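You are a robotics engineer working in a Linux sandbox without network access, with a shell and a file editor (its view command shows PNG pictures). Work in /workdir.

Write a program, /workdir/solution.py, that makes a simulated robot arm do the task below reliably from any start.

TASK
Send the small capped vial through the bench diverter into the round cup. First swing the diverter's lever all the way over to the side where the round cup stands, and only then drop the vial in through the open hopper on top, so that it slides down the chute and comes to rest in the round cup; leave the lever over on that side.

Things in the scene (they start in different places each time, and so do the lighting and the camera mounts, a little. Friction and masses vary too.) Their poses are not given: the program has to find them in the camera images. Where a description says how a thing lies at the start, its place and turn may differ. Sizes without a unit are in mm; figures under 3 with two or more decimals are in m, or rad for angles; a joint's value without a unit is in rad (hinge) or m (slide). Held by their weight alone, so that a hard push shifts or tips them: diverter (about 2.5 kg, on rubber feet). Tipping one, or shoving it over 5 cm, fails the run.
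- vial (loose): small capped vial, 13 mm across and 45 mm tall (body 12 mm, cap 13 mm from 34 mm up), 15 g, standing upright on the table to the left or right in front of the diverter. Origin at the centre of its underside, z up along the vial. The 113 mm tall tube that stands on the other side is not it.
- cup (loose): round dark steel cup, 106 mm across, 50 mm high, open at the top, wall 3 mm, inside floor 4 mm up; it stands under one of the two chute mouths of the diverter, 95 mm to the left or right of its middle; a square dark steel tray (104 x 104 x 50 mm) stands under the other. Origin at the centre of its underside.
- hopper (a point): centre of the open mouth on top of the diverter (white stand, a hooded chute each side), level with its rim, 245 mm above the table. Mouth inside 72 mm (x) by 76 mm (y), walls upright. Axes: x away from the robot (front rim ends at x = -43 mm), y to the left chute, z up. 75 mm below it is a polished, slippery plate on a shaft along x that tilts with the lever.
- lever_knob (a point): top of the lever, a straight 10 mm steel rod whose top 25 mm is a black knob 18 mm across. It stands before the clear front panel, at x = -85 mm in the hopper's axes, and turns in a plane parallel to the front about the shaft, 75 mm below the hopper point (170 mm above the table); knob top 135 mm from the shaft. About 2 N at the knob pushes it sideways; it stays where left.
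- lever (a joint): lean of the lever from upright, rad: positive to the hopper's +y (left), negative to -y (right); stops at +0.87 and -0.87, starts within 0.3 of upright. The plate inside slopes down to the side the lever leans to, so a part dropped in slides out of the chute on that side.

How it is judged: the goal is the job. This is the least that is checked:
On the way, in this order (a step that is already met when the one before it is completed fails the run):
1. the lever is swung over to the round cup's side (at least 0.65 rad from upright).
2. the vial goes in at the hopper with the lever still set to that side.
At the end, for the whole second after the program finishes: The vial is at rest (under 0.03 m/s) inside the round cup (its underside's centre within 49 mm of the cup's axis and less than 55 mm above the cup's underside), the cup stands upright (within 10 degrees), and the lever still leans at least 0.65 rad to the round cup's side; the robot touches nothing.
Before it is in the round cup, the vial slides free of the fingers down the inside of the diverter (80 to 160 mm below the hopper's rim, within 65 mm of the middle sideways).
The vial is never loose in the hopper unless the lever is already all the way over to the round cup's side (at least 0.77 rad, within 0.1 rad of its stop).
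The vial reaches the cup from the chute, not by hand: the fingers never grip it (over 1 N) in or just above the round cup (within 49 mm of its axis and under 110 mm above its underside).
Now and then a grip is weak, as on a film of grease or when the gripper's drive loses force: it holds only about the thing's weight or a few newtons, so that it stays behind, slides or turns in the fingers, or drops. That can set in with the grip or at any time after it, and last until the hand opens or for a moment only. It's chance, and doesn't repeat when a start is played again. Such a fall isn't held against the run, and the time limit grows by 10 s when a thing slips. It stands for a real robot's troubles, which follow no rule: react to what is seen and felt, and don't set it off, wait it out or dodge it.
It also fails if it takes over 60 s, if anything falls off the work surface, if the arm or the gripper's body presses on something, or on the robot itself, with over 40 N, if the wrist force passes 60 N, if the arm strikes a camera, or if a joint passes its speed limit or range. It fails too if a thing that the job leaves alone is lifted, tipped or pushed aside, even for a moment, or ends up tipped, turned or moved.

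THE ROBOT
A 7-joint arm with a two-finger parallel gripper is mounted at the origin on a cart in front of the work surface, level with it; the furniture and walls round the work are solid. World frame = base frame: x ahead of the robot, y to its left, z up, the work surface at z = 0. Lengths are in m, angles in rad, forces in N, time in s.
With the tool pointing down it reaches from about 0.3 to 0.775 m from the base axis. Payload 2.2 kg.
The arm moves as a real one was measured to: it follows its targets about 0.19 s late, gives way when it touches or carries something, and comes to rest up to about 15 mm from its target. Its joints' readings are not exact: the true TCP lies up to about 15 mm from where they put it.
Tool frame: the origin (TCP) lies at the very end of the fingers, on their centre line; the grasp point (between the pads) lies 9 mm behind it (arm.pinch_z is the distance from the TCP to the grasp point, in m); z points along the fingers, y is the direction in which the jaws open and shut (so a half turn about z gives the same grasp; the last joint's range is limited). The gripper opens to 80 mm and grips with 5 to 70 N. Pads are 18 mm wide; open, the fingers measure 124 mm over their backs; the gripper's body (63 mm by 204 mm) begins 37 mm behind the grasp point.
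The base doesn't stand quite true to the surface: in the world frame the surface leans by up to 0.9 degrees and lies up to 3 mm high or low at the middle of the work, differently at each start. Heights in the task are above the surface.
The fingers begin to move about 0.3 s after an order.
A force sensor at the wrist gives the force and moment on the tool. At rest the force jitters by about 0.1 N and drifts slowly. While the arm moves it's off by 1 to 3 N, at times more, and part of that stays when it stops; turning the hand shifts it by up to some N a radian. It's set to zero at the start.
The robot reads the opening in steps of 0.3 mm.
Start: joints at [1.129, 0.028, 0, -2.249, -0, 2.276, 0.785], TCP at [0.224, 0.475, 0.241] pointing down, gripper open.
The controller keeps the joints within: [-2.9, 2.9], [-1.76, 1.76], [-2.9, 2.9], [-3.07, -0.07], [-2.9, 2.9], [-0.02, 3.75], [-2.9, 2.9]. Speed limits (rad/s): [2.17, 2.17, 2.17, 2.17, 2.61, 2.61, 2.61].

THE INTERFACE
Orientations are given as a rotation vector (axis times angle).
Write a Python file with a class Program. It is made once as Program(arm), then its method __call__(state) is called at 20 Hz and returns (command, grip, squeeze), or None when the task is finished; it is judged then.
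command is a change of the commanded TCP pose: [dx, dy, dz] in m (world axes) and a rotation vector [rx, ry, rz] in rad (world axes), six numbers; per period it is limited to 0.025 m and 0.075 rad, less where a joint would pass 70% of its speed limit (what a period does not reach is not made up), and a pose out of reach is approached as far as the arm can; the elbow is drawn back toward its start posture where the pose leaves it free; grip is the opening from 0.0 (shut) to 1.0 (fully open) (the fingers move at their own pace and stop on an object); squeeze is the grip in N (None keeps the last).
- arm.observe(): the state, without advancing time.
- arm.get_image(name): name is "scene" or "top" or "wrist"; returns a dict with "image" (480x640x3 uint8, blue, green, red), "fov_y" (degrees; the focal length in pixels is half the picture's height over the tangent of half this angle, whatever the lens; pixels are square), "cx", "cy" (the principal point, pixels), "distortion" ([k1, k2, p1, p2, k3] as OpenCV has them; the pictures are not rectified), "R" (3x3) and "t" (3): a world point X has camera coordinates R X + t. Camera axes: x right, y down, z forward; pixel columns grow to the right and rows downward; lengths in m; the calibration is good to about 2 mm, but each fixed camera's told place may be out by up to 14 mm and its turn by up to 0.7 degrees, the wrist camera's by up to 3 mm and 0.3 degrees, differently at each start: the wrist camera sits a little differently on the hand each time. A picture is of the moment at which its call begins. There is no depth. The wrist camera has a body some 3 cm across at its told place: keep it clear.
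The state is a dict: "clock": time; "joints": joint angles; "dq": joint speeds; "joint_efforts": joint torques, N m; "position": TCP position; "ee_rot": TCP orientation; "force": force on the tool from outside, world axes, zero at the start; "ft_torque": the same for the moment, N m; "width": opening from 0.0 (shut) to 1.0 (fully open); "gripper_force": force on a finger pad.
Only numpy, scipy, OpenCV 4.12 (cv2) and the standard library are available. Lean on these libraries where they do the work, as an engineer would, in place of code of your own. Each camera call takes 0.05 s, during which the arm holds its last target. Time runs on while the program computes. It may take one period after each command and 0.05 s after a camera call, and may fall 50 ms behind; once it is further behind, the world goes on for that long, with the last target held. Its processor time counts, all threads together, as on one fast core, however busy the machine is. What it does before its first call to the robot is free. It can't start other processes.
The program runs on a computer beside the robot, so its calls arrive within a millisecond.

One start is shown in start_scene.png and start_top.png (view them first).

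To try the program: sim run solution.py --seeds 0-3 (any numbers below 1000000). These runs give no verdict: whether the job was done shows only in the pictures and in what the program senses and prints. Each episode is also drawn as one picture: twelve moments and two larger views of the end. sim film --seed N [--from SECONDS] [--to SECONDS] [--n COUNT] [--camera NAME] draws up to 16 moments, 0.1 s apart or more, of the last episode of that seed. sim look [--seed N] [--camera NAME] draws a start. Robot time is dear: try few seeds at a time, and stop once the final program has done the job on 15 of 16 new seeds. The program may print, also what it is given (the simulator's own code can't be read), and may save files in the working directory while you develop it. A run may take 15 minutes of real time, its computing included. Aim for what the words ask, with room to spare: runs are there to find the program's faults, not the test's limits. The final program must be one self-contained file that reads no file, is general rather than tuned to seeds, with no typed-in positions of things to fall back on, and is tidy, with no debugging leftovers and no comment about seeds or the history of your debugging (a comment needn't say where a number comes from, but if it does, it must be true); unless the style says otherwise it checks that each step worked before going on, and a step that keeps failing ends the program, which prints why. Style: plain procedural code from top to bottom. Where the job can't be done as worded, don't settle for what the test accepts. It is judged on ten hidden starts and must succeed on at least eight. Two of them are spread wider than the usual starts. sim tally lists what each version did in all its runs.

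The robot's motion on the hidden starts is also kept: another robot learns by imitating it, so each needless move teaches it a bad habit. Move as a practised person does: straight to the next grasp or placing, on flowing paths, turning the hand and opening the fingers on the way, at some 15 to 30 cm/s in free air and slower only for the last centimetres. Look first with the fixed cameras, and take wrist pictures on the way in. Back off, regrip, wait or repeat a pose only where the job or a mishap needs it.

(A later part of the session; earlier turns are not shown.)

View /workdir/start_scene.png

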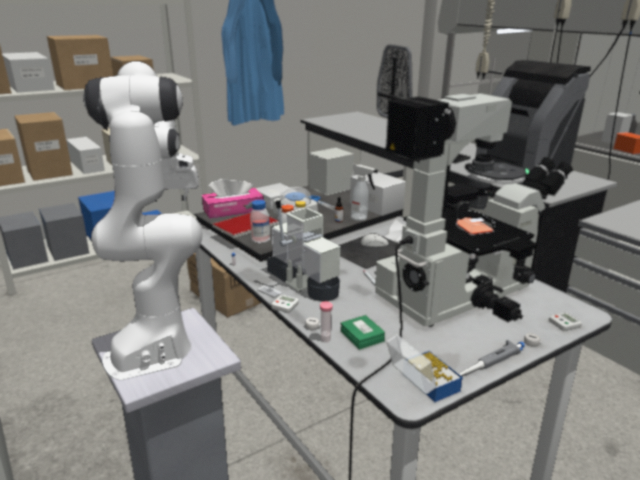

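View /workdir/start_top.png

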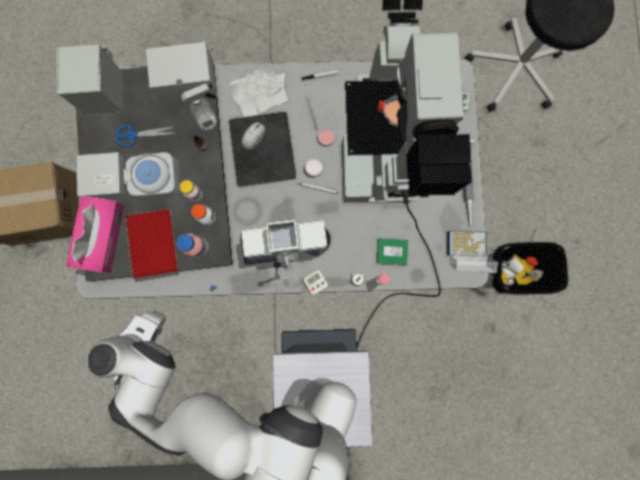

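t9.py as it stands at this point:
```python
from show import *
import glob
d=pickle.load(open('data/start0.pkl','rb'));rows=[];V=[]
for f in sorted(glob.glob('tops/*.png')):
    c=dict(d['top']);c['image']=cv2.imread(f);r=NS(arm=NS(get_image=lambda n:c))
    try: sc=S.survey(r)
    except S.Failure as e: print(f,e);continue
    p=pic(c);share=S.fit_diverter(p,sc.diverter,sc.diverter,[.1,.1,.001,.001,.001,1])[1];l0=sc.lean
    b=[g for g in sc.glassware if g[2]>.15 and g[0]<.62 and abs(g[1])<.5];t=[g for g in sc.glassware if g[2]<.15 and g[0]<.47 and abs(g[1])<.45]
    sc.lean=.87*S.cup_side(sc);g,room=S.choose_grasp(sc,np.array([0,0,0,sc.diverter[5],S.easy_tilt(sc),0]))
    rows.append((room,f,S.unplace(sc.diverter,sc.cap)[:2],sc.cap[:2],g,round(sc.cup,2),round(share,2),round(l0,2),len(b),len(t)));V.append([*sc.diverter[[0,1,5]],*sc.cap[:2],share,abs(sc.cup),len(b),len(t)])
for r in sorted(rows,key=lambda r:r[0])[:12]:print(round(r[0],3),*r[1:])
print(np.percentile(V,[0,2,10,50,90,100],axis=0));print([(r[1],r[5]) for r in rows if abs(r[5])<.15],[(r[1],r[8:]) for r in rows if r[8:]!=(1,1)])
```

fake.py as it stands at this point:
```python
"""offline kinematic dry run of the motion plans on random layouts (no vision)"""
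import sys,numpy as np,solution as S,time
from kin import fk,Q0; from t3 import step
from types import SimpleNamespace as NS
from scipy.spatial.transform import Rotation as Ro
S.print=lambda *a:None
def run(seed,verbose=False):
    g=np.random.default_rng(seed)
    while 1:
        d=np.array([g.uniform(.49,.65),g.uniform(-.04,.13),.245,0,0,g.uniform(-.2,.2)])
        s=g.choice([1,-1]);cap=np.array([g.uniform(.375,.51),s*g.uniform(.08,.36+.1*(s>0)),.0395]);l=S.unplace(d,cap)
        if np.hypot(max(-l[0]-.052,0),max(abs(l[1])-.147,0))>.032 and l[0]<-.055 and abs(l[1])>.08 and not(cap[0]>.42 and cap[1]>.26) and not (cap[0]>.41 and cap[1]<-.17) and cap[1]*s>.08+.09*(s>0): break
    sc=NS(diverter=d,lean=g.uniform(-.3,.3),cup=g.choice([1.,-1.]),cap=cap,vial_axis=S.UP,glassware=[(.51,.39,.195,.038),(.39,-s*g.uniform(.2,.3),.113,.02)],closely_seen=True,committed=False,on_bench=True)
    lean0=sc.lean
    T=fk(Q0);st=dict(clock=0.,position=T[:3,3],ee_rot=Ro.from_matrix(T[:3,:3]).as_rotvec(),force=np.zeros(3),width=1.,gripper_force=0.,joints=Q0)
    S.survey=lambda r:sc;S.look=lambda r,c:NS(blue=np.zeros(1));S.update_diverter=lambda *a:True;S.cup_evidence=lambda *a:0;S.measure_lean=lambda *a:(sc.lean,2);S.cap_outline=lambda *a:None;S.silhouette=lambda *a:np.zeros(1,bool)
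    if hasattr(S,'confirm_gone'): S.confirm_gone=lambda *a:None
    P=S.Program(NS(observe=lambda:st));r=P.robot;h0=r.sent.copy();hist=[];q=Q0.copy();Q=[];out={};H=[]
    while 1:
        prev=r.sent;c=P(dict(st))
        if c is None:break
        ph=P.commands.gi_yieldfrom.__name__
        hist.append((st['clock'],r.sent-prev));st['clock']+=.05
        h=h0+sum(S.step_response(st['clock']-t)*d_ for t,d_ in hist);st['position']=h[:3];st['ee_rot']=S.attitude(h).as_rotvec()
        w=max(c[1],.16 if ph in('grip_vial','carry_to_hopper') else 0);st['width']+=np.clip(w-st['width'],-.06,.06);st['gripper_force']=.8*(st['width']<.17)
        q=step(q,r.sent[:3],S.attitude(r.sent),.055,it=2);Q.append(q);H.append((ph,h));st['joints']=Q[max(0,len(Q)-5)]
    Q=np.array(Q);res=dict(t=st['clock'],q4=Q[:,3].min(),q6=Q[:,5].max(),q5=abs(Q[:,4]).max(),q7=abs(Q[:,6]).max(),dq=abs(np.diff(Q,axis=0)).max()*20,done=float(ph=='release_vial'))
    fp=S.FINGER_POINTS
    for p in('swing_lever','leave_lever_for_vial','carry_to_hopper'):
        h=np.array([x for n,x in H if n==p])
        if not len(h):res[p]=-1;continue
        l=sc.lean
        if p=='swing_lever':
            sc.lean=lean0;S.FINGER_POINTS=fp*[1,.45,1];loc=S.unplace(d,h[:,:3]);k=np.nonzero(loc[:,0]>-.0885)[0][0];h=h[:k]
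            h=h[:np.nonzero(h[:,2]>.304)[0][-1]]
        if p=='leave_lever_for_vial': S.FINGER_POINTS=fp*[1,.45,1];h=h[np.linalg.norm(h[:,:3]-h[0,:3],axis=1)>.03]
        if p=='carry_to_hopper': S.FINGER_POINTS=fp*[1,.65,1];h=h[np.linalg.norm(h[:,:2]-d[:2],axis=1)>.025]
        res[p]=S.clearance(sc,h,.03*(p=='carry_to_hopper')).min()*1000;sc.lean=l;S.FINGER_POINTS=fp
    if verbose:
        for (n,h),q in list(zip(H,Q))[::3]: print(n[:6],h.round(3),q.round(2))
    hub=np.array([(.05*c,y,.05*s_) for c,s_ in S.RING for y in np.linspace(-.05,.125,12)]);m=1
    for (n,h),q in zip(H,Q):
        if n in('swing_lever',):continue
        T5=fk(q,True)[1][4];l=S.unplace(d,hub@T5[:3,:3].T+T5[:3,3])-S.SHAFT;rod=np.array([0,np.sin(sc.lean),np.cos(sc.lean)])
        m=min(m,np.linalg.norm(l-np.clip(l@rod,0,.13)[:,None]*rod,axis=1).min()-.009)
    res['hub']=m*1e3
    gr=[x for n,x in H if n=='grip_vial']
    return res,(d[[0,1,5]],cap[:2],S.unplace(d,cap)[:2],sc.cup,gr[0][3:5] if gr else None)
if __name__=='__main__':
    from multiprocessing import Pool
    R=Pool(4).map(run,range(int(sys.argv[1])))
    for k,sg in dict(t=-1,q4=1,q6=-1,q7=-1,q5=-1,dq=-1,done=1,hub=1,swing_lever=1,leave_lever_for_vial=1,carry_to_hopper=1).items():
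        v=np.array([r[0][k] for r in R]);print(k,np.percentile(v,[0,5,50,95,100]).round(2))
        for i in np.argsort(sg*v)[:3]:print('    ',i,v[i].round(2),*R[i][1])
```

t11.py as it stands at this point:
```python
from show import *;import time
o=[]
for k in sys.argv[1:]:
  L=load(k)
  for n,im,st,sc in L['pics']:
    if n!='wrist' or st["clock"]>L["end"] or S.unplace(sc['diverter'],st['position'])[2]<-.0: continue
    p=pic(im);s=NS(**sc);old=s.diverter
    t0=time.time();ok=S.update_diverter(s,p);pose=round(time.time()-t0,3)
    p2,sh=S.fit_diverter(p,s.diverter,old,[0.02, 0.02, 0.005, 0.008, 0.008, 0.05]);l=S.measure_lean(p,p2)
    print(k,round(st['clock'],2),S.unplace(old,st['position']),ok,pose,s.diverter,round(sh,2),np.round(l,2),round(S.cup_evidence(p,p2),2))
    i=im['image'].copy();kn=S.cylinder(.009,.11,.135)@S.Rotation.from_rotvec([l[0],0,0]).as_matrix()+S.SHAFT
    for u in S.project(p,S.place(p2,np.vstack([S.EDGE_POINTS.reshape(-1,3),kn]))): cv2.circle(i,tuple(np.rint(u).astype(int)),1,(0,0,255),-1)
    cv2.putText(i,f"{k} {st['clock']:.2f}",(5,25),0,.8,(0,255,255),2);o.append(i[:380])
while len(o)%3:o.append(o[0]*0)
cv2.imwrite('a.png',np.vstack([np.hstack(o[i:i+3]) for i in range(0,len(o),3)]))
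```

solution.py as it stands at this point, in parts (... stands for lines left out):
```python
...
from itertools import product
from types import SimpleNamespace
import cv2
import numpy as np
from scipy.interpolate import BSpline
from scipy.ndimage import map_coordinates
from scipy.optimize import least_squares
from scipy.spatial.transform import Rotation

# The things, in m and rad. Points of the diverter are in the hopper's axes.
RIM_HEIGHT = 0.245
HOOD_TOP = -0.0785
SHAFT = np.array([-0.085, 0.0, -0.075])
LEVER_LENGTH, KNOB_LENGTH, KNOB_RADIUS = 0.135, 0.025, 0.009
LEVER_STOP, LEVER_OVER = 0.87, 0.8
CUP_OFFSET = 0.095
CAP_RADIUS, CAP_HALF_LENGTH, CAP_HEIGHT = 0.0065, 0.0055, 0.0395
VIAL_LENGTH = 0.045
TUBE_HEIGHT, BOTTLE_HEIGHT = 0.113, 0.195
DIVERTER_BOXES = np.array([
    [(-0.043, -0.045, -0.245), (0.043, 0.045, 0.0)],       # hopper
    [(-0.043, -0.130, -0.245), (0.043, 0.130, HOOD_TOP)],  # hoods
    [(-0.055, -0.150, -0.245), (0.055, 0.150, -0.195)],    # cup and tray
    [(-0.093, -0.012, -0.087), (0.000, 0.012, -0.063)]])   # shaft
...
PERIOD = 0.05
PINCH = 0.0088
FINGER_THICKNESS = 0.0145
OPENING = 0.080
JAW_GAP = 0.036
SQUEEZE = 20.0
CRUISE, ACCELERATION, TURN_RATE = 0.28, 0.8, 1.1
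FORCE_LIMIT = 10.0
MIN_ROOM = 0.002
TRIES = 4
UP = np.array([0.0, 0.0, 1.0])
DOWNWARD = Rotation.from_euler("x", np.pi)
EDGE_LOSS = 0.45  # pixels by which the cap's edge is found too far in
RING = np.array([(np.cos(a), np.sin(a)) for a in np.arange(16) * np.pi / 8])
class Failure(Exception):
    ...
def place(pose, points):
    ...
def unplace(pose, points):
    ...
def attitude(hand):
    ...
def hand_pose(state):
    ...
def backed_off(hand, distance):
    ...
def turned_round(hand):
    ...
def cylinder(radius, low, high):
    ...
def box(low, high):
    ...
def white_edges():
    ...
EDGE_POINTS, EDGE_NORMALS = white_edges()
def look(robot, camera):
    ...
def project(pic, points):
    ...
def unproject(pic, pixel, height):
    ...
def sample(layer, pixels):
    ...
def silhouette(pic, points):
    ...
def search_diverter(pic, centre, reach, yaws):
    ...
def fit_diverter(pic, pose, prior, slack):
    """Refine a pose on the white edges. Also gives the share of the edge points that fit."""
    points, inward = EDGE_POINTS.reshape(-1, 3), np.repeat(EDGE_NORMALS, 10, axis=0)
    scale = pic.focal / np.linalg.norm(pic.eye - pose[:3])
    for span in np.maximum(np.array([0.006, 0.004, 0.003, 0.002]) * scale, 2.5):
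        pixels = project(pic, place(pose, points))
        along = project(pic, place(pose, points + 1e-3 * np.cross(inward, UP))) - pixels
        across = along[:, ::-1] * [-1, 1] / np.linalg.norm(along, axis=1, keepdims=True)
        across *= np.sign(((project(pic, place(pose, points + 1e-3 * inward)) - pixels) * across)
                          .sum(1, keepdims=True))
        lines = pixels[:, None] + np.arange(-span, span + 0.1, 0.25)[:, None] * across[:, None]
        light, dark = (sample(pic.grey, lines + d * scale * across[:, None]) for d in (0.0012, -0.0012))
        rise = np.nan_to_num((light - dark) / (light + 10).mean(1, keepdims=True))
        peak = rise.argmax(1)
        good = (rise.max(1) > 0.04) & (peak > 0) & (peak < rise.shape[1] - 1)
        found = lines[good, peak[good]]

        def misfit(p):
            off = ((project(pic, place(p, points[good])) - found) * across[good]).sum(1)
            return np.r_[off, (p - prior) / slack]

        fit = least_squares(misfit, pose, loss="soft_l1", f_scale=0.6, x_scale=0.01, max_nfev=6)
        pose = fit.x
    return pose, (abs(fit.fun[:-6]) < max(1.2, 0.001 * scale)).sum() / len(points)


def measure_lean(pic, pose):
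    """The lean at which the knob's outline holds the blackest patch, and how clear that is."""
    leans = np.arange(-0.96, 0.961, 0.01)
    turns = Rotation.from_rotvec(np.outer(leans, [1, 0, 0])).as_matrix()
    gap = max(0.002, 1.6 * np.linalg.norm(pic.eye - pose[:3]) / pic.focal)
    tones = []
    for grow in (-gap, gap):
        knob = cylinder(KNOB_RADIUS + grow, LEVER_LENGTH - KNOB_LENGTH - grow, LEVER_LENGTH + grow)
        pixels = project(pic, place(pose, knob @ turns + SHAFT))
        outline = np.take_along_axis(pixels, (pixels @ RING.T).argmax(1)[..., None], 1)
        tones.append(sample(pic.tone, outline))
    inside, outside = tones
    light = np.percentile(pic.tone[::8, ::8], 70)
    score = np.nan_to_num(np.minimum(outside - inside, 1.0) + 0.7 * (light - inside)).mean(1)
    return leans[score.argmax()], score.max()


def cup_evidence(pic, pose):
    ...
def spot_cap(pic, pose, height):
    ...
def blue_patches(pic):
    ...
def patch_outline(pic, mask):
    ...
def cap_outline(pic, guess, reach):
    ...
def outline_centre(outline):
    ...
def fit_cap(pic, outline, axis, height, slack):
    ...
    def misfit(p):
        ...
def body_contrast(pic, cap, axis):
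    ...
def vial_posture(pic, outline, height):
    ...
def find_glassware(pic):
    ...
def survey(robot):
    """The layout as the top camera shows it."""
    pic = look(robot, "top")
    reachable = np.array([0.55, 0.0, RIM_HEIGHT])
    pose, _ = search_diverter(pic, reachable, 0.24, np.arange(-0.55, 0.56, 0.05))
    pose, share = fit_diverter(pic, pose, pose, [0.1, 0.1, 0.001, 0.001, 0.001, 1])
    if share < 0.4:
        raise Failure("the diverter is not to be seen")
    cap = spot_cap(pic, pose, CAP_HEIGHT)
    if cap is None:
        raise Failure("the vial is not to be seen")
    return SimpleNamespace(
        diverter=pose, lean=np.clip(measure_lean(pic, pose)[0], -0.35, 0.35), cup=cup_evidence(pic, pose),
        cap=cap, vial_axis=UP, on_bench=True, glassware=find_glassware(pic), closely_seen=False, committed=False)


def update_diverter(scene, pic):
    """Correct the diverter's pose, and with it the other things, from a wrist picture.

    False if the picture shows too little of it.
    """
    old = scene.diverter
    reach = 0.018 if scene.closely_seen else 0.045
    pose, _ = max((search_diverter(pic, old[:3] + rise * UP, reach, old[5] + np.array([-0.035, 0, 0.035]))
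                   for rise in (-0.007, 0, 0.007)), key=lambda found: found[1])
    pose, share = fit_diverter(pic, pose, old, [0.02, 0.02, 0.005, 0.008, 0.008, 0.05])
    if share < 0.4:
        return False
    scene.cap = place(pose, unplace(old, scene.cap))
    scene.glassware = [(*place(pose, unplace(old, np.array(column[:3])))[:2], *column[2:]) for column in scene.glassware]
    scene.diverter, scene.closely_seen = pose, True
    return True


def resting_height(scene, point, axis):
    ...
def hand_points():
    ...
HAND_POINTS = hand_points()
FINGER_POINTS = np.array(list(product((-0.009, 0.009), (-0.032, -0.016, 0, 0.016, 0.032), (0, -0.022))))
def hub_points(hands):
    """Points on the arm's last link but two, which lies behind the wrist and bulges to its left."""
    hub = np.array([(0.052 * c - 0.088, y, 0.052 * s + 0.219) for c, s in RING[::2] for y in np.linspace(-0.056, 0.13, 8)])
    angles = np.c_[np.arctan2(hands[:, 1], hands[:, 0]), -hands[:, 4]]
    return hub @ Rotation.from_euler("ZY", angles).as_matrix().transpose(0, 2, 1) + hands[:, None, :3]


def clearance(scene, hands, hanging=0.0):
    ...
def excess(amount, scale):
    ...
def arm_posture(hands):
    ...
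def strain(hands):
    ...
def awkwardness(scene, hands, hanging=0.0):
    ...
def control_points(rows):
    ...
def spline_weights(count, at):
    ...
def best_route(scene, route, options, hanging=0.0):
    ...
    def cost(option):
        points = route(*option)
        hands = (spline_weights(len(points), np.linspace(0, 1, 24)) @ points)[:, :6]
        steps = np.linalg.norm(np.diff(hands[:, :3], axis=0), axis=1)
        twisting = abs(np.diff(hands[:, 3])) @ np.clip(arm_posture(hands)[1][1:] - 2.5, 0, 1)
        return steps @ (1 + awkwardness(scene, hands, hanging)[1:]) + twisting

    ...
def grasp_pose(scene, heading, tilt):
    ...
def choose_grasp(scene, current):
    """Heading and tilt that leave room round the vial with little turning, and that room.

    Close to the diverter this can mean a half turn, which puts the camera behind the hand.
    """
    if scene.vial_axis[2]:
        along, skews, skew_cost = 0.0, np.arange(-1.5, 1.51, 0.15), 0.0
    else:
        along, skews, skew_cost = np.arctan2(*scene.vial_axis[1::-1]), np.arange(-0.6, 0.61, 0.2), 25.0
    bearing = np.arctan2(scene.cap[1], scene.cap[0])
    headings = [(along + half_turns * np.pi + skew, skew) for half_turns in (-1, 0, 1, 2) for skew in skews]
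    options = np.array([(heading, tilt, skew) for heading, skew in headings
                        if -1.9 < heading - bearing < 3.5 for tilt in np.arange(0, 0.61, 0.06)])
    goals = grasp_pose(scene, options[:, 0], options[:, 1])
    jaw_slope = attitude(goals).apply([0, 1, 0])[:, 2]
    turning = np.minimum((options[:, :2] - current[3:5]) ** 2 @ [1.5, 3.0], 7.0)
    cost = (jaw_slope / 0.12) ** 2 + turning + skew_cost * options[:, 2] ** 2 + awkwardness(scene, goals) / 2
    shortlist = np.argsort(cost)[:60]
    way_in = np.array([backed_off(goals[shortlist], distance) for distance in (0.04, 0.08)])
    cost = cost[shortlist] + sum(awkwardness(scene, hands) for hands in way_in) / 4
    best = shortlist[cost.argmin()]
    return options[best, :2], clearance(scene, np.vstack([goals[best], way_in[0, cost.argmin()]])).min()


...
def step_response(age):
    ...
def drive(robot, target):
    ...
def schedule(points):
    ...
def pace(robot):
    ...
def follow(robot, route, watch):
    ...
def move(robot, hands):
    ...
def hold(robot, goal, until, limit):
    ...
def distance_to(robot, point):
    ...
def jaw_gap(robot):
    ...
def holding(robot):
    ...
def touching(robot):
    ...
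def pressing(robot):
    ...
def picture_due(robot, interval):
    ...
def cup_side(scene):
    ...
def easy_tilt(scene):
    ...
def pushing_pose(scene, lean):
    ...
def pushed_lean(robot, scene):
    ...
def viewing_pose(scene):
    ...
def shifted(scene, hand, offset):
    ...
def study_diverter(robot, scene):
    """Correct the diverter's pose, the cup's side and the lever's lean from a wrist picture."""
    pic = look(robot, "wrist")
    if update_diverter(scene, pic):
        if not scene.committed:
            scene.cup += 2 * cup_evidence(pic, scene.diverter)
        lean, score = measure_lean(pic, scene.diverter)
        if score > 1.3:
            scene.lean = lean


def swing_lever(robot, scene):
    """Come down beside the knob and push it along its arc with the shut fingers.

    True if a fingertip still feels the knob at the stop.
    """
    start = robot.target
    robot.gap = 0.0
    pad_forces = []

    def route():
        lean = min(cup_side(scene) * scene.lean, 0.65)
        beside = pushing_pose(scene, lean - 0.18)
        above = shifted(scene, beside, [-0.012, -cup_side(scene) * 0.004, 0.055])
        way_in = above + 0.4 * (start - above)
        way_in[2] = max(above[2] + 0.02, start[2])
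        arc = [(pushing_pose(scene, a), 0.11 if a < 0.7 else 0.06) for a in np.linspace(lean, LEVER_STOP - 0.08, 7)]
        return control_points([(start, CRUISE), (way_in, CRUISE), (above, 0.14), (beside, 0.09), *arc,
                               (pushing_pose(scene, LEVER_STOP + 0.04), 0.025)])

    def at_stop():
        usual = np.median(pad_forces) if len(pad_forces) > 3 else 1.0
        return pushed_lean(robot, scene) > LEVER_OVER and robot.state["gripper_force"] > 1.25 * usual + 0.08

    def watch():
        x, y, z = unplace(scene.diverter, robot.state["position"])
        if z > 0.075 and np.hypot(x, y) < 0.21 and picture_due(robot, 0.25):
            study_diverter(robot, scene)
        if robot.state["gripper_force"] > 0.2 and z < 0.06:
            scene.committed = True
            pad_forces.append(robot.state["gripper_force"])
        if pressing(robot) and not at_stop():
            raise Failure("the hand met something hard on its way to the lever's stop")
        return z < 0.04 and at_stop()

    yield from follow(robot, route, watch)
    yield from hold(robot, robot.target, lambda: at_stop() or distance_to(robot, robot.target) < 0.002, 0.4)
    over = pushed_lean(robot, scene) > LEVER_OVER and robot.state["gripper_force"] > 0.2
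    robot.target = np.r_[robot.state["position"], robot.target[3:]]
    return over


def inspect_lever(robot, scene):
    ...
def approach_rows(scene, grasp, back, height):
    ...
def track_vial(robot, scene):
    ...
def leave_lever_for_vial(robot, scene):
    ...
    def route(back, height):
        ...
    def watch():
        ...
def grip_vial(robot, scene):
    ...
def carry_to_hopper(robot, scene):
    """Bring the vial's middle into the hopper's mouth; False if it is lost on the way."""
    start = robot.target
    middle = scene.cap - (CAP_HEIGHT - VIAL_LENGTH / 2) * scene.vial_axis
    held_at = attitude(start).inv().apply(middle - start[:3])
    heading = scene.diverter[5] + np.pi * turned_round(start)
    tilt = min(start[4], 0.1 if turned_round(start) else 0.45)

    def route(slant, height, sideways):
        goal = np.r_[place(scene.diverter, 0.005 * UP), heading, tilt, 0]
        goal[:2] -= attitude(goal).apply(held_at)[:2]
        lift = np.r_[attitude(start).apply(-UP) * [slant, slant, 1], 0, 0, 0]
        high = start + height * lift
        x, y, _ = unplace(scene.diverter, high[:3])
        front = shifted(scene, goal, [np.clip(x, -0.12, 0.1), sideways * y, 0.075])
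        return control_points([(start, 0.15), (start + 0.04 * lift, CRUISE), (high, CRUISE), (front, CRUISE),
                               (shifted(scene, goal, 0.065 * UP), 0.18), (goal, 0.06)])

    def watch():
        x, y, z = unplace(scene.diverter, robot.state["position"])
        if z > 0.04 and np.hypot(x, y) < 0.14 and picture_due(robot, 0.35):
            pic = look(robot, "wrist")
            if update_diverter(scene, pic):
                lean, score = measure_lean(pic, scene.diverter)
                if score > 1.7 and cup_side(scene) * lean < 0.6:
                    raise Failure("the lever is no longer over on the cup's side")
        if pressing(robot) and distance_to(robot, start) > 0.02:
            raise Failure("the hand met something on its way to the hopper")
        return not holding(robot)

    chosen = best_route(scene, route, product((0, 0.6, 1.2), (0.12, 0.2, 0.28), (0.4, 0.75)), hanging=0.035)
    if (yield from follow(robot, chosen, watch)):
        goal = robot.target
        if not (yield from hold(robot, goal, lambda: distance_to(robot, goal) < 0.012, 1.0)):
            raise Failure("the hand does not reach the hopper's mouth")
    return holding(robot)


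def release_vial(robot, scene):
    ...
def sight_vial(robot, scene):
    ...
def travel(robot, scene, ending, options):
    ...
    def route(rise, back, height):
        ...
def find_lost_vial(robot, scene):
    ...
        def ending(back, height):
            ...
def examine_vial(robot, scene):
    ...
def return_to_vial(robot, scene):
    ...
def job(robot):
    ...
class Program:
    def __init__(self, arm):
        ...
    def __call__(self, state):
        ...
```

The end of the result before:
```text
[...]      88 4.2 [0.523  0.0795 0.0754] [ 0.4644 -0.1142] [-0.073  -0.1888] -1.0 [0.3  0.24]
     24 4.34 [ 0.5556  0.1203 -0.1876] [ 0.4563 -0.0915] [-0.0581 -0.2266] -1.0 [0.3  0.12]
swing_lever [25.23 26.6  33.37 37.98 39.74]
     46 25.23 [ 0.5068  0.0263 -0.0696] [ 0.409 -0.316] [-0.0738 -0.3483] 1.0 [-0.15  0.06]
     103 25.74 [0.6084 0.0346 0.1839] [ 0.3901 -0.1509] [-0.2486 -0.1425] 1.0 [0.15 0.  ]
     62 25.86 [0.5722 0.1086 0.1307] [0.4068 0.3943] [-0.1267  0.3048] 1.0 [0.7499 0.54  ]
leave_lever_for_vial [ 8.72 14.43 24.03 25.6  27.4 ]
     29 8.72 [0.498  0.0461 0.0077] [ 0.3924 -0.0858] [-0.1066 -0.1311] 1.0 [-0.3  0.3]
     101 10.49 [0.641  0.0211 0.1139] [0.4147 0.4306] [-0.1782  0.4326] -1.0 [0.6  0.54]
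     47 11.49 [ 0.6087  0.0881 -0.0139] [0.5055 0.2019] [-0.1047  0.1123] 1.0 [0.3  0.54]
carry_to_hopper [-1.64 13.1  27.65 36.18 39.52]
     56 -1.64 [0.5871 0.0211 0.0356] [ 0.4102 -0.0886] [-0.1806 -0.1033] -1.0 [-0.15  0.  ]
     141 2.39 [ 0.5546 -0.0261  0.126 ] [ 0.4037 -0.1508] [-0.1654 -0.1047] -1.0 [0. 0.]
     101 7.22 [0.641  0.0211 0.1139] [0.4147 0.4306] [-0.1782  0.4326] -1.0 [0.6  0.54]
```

```bash
cd /workdir; python3 - <<'E'
s=open('solution.py').read()
def rep(a,b,new):
    global s
    i=s.index(a);j=s.index(b,i) if b else len(s);s=s[:i]+new+s[j:]
def sub(a,b):
    global s
    assert a in s,a; s=s.replace(a,b)
sub('''    reach = 0.018 if scene.closely_seen else 0.045
''','''    reach, rises = (0.018, (0,)) if scene.closely_seen else (0.045, (-0.006, 0.006))
''')
sub("for rise in (-0.007, 0, 0.007))","for rise in rises)")
sub("np.array([0.006, 0.004, 0.003, 0.002])","np.array([0.006, 0.0035, 0.002])")
sub("def measure_lean(pic, pose):","def measure_lean(pic, pose, limit):")
sub("np.arange(-0.96, 0.961, 0.01)","np.arange(-limit, limit, 0.01)")
sub("lean=np.clip(measure_lean(pic, pose)[0], -0.35, 0.35)","lean=measure_lean(pic, pose, START_LEAN)[0], lean_limit=START_LEAN")
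sub("measure_lean(pic, scene.diverter)","measure_lean(pic, scene.diverter, scene.lean_limit)")
sub("CUP_OFFSET =","START_LEAN = 0.38\nCUP_OFFSET =")
sub(", committed=False","")
sub("        if not scene.committed:\n","        if unplace(scene.diverter, pic.eye)[0] < -0.06:\n")
sub("            scene.committed = True\n","")
sub("        if score > 1.3:","        if score > 1.0:")
sub('''    over = pushed_lean''','''    scene.lean_limit = LEVER_STOP + 0.1
    over = pushed_lean''')
sub('''    angles = np.c_[np.arctan2(hands[:, 1], hands[:, 0]), -hands[:, 4]]
''','''    hub = np.vstack([hub, Rotation.from_rotvec(-0.22 * UP).apply(hub[hub[:, 1] > 0.03])])  # it swings with the elbow
    angles = np.c_[np.arctan2(hands[:, 1], hands[:, 0]), -hands[:, 4]]
''')
sub('''        return steps @ (1 + awkwardness(scene, hands, hanging)[1:]) + twisting
''','''        under_way = np.linalg.norm(hands[:, None, :3] - hands[[0, -1], :3], axis=-1).min(1) > 0.045
        return steps @ (1 + awkwardness(scene, hands, hanging) * under_way)[1:] + twisting
''')
sub("np.linspace(0, 1, 24)","np.linspace(0, 1, 28)")
sub("        lift = np.r_[attitude(start).apply(-UP) * [slant, slant, 1], 0, 0, 0]\n","        lift = np.r_[-slant * start[:2] / np.linalg.norm(start[:2]), 1, 0, 0, 0]\n")
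sub("product((0, 0.6, 1.2), (0.12, 0.2, 0.28), (0.4, 0.75))","product((0, 0.2, 0.4, 0.65), (0.11, 0.22), (0.4, 0.75))")
sub("for distance in (0.04, 0.08)]","for distance in (0.05, 0.11)]")
open('solution.py','w').write(s)
f=open('fake.py').read().replace("committed=False","lean_limit=.4").replace("S.look=lambda r,c:NS(","S.look=lambda r,c:NS(eye=np.zeros(3),");open('fake.py','w').write(f)
E
sed -i 's/measure_lean(p,p2)/measure_lean(p,p2,.97)/' t11.py
export OMP_NUM_THREADS=1 OPENBLAS_NUM_THREADS=1; python3 t9.py | head -6; python3 fake.py 400 | grep -A3 -E '^(t |q4|hub|leave|carry|done|q5)'
```

```text
0.003 tops/212.png [-0.06  -0.166] [ 0.51  -0.153] [-1.942  0.42 ] -0.64 0.62 -0.08 1 1
0.008 tops/100.png [-0.084  0.154] [0.533 0.278] [2.242 0.12 ] 0.48 0.78 -0.11 1 1
0.009 tops/192.png [-0.116  0.114] [0.433 0.211] [0.3  0.48] 0.65 0.91 0.3 1 1
0.013 tops/123.png [-0.112  0.146] [0.441 0.274] [0.15 0.12] -0.45 0.99 0.23 1 1
0.015 tops/129.png [-0.118  0.11 ] [0.43  0.221] [0.3  0.42] -0.94 0.89 -0.03 1 1
0.015 tops/188.png [-0.128 -0.082] [ 0.45  -0.083] [-0.15  0.42] -0.65 0.88 0.17 1 1
t [ 9.65 10.1  11.   12.6  16.2 ]
     297 16.2 [ 0.5019  0.0068 -0.0799] [ 0.3942 -0.0881] [-0.0998 -0.1033] 1.0 [3.1416 0.3   ]
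     190 15.5 [ 0.5883 -0.0197  0.0979] [ 0.5092 -0.1417] [-0.0907 -0.1136] 1.0 [3.1416 0.48  ]
     107 15.3 [0.5739 0.0011 0.0888] [ 0.4942 -0.1106] [-0.0893 -0.1041] -1.0 [3.1416 0.48  ]
q4 [-3.02 -2.97 -2.76 -2.59 -2.52]
     126 -3.02 [ 0.491   0.1201 -0.1735] [ 0.3916 -0.1088] [-0.0584 -0.2426] -1.0 [0.15 0.3 ]
     39 -3.02 [0.5177 0.025  0.0427] [ 0.4238 -0.147 ] [-0.1012 -0.1679] -1.0 [-0.15  0.42]
     29 -3.01 [0.498  0.0461 0.0077] [ 0.3924 -0.0858] [-0.1066 -0.1311] 1.0 [-0.3  0.3]
--
q5 [0.08 0.12 0.19 0.27 0.69]
     297 0.69 [ 0.5019  0.0068 -0.0799] [ 0.3942 -0.0881] [-0.0998 -0.1033] 1.0 [3.1416 0.3   ]
     190 0.58 [ 0.5883 -0.0197  0.0979] [ 0.5092 -0.1417] [-0.0907 -0.1136] 1.0 [3.1416 0.48  ]
     107 0.57 [0.5739 0.0011 0.0888] [ 0.4942 -0.1106] [-0.0893 -0.1041] -1.0 [3.1416 0.48  ]
--
done [1. 1. 1. 1. 1.]
     0 1.0 [ 0.5766  0.011  -0.0309] [ 0.3788 -0.1148] [-0.1938 -0.1318] -1.0 [-0.3    -0.0001]
     1 1.0 [0.6224 0.0296 0.0198] [ 0.3787 -0.291 ] [-0.25   -0.3157] -1.0 [0. 0.]
     2 1.0 [0.6023 0.0376 0.1591] [0.4877 0.2263] [-0.0832  0.2045] -1.0 [-0.15  0.06]
hub [ 24.38  42.6  119.68 161.28 171.82]
     222 24.38 [0.5504 0.0796 0.0889] [ 0.4959 -0.1024] [-0.0704 -0.1765] -1.0 [0.15 0.36]
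     266 25.91 [0.5229 0.0383 0.1651] [0.4202 0.2095] [-0.0731  0.1857] 1.0 [1.7915 0.06  ]
     230 26.75 [0.521  0.0096 0.1729] [ 0.4415 -0.1127] [-0.0994 -0.1067] 1.0 [3.1416 0.42  ]
--
leave_lever_for_vial [ 4.83 14.92 23.54 25.92 26.72]
     392 4.83 [0.5303 0.0315 0.1655] [ 0.4553 -0.1081] [-0.097  -0.1253] 1.0 [3.1416 0.42  ]
     230 6.27 [0.521  0.0096 0.1729] [ 0.4415 -0.1127] [-0.0994 -0.1067] 1.0 [3.1416 0.42  ]
     29 8.72 [0.498  0.0461 0.0077] [ 0.3924 -0.0858] [-0.1066 -0.1311] 1.0 [-0.3  0.3]
carry_to_hopper [ 6.47 15.01 27.94 35.79 38.76]
     199 6.47 [ 0.5311 -0.0281 -0.0584] [0.4157 0.4454] [-0.1428  0.466 ] 1.0 [0.15 0.  ]
     222 7.64 [0.5504 0.0796 0.0889] [ 0.4959 -0.1024] [-0.0704 -0.1765] -1.0 [0.15 0.36]
     29 8.8 [0.498  0.0461 0.0077] [ 0.3924 -0.0858] [-0.1066 -0.1311] 1.0 [-0.3  0.3]
```

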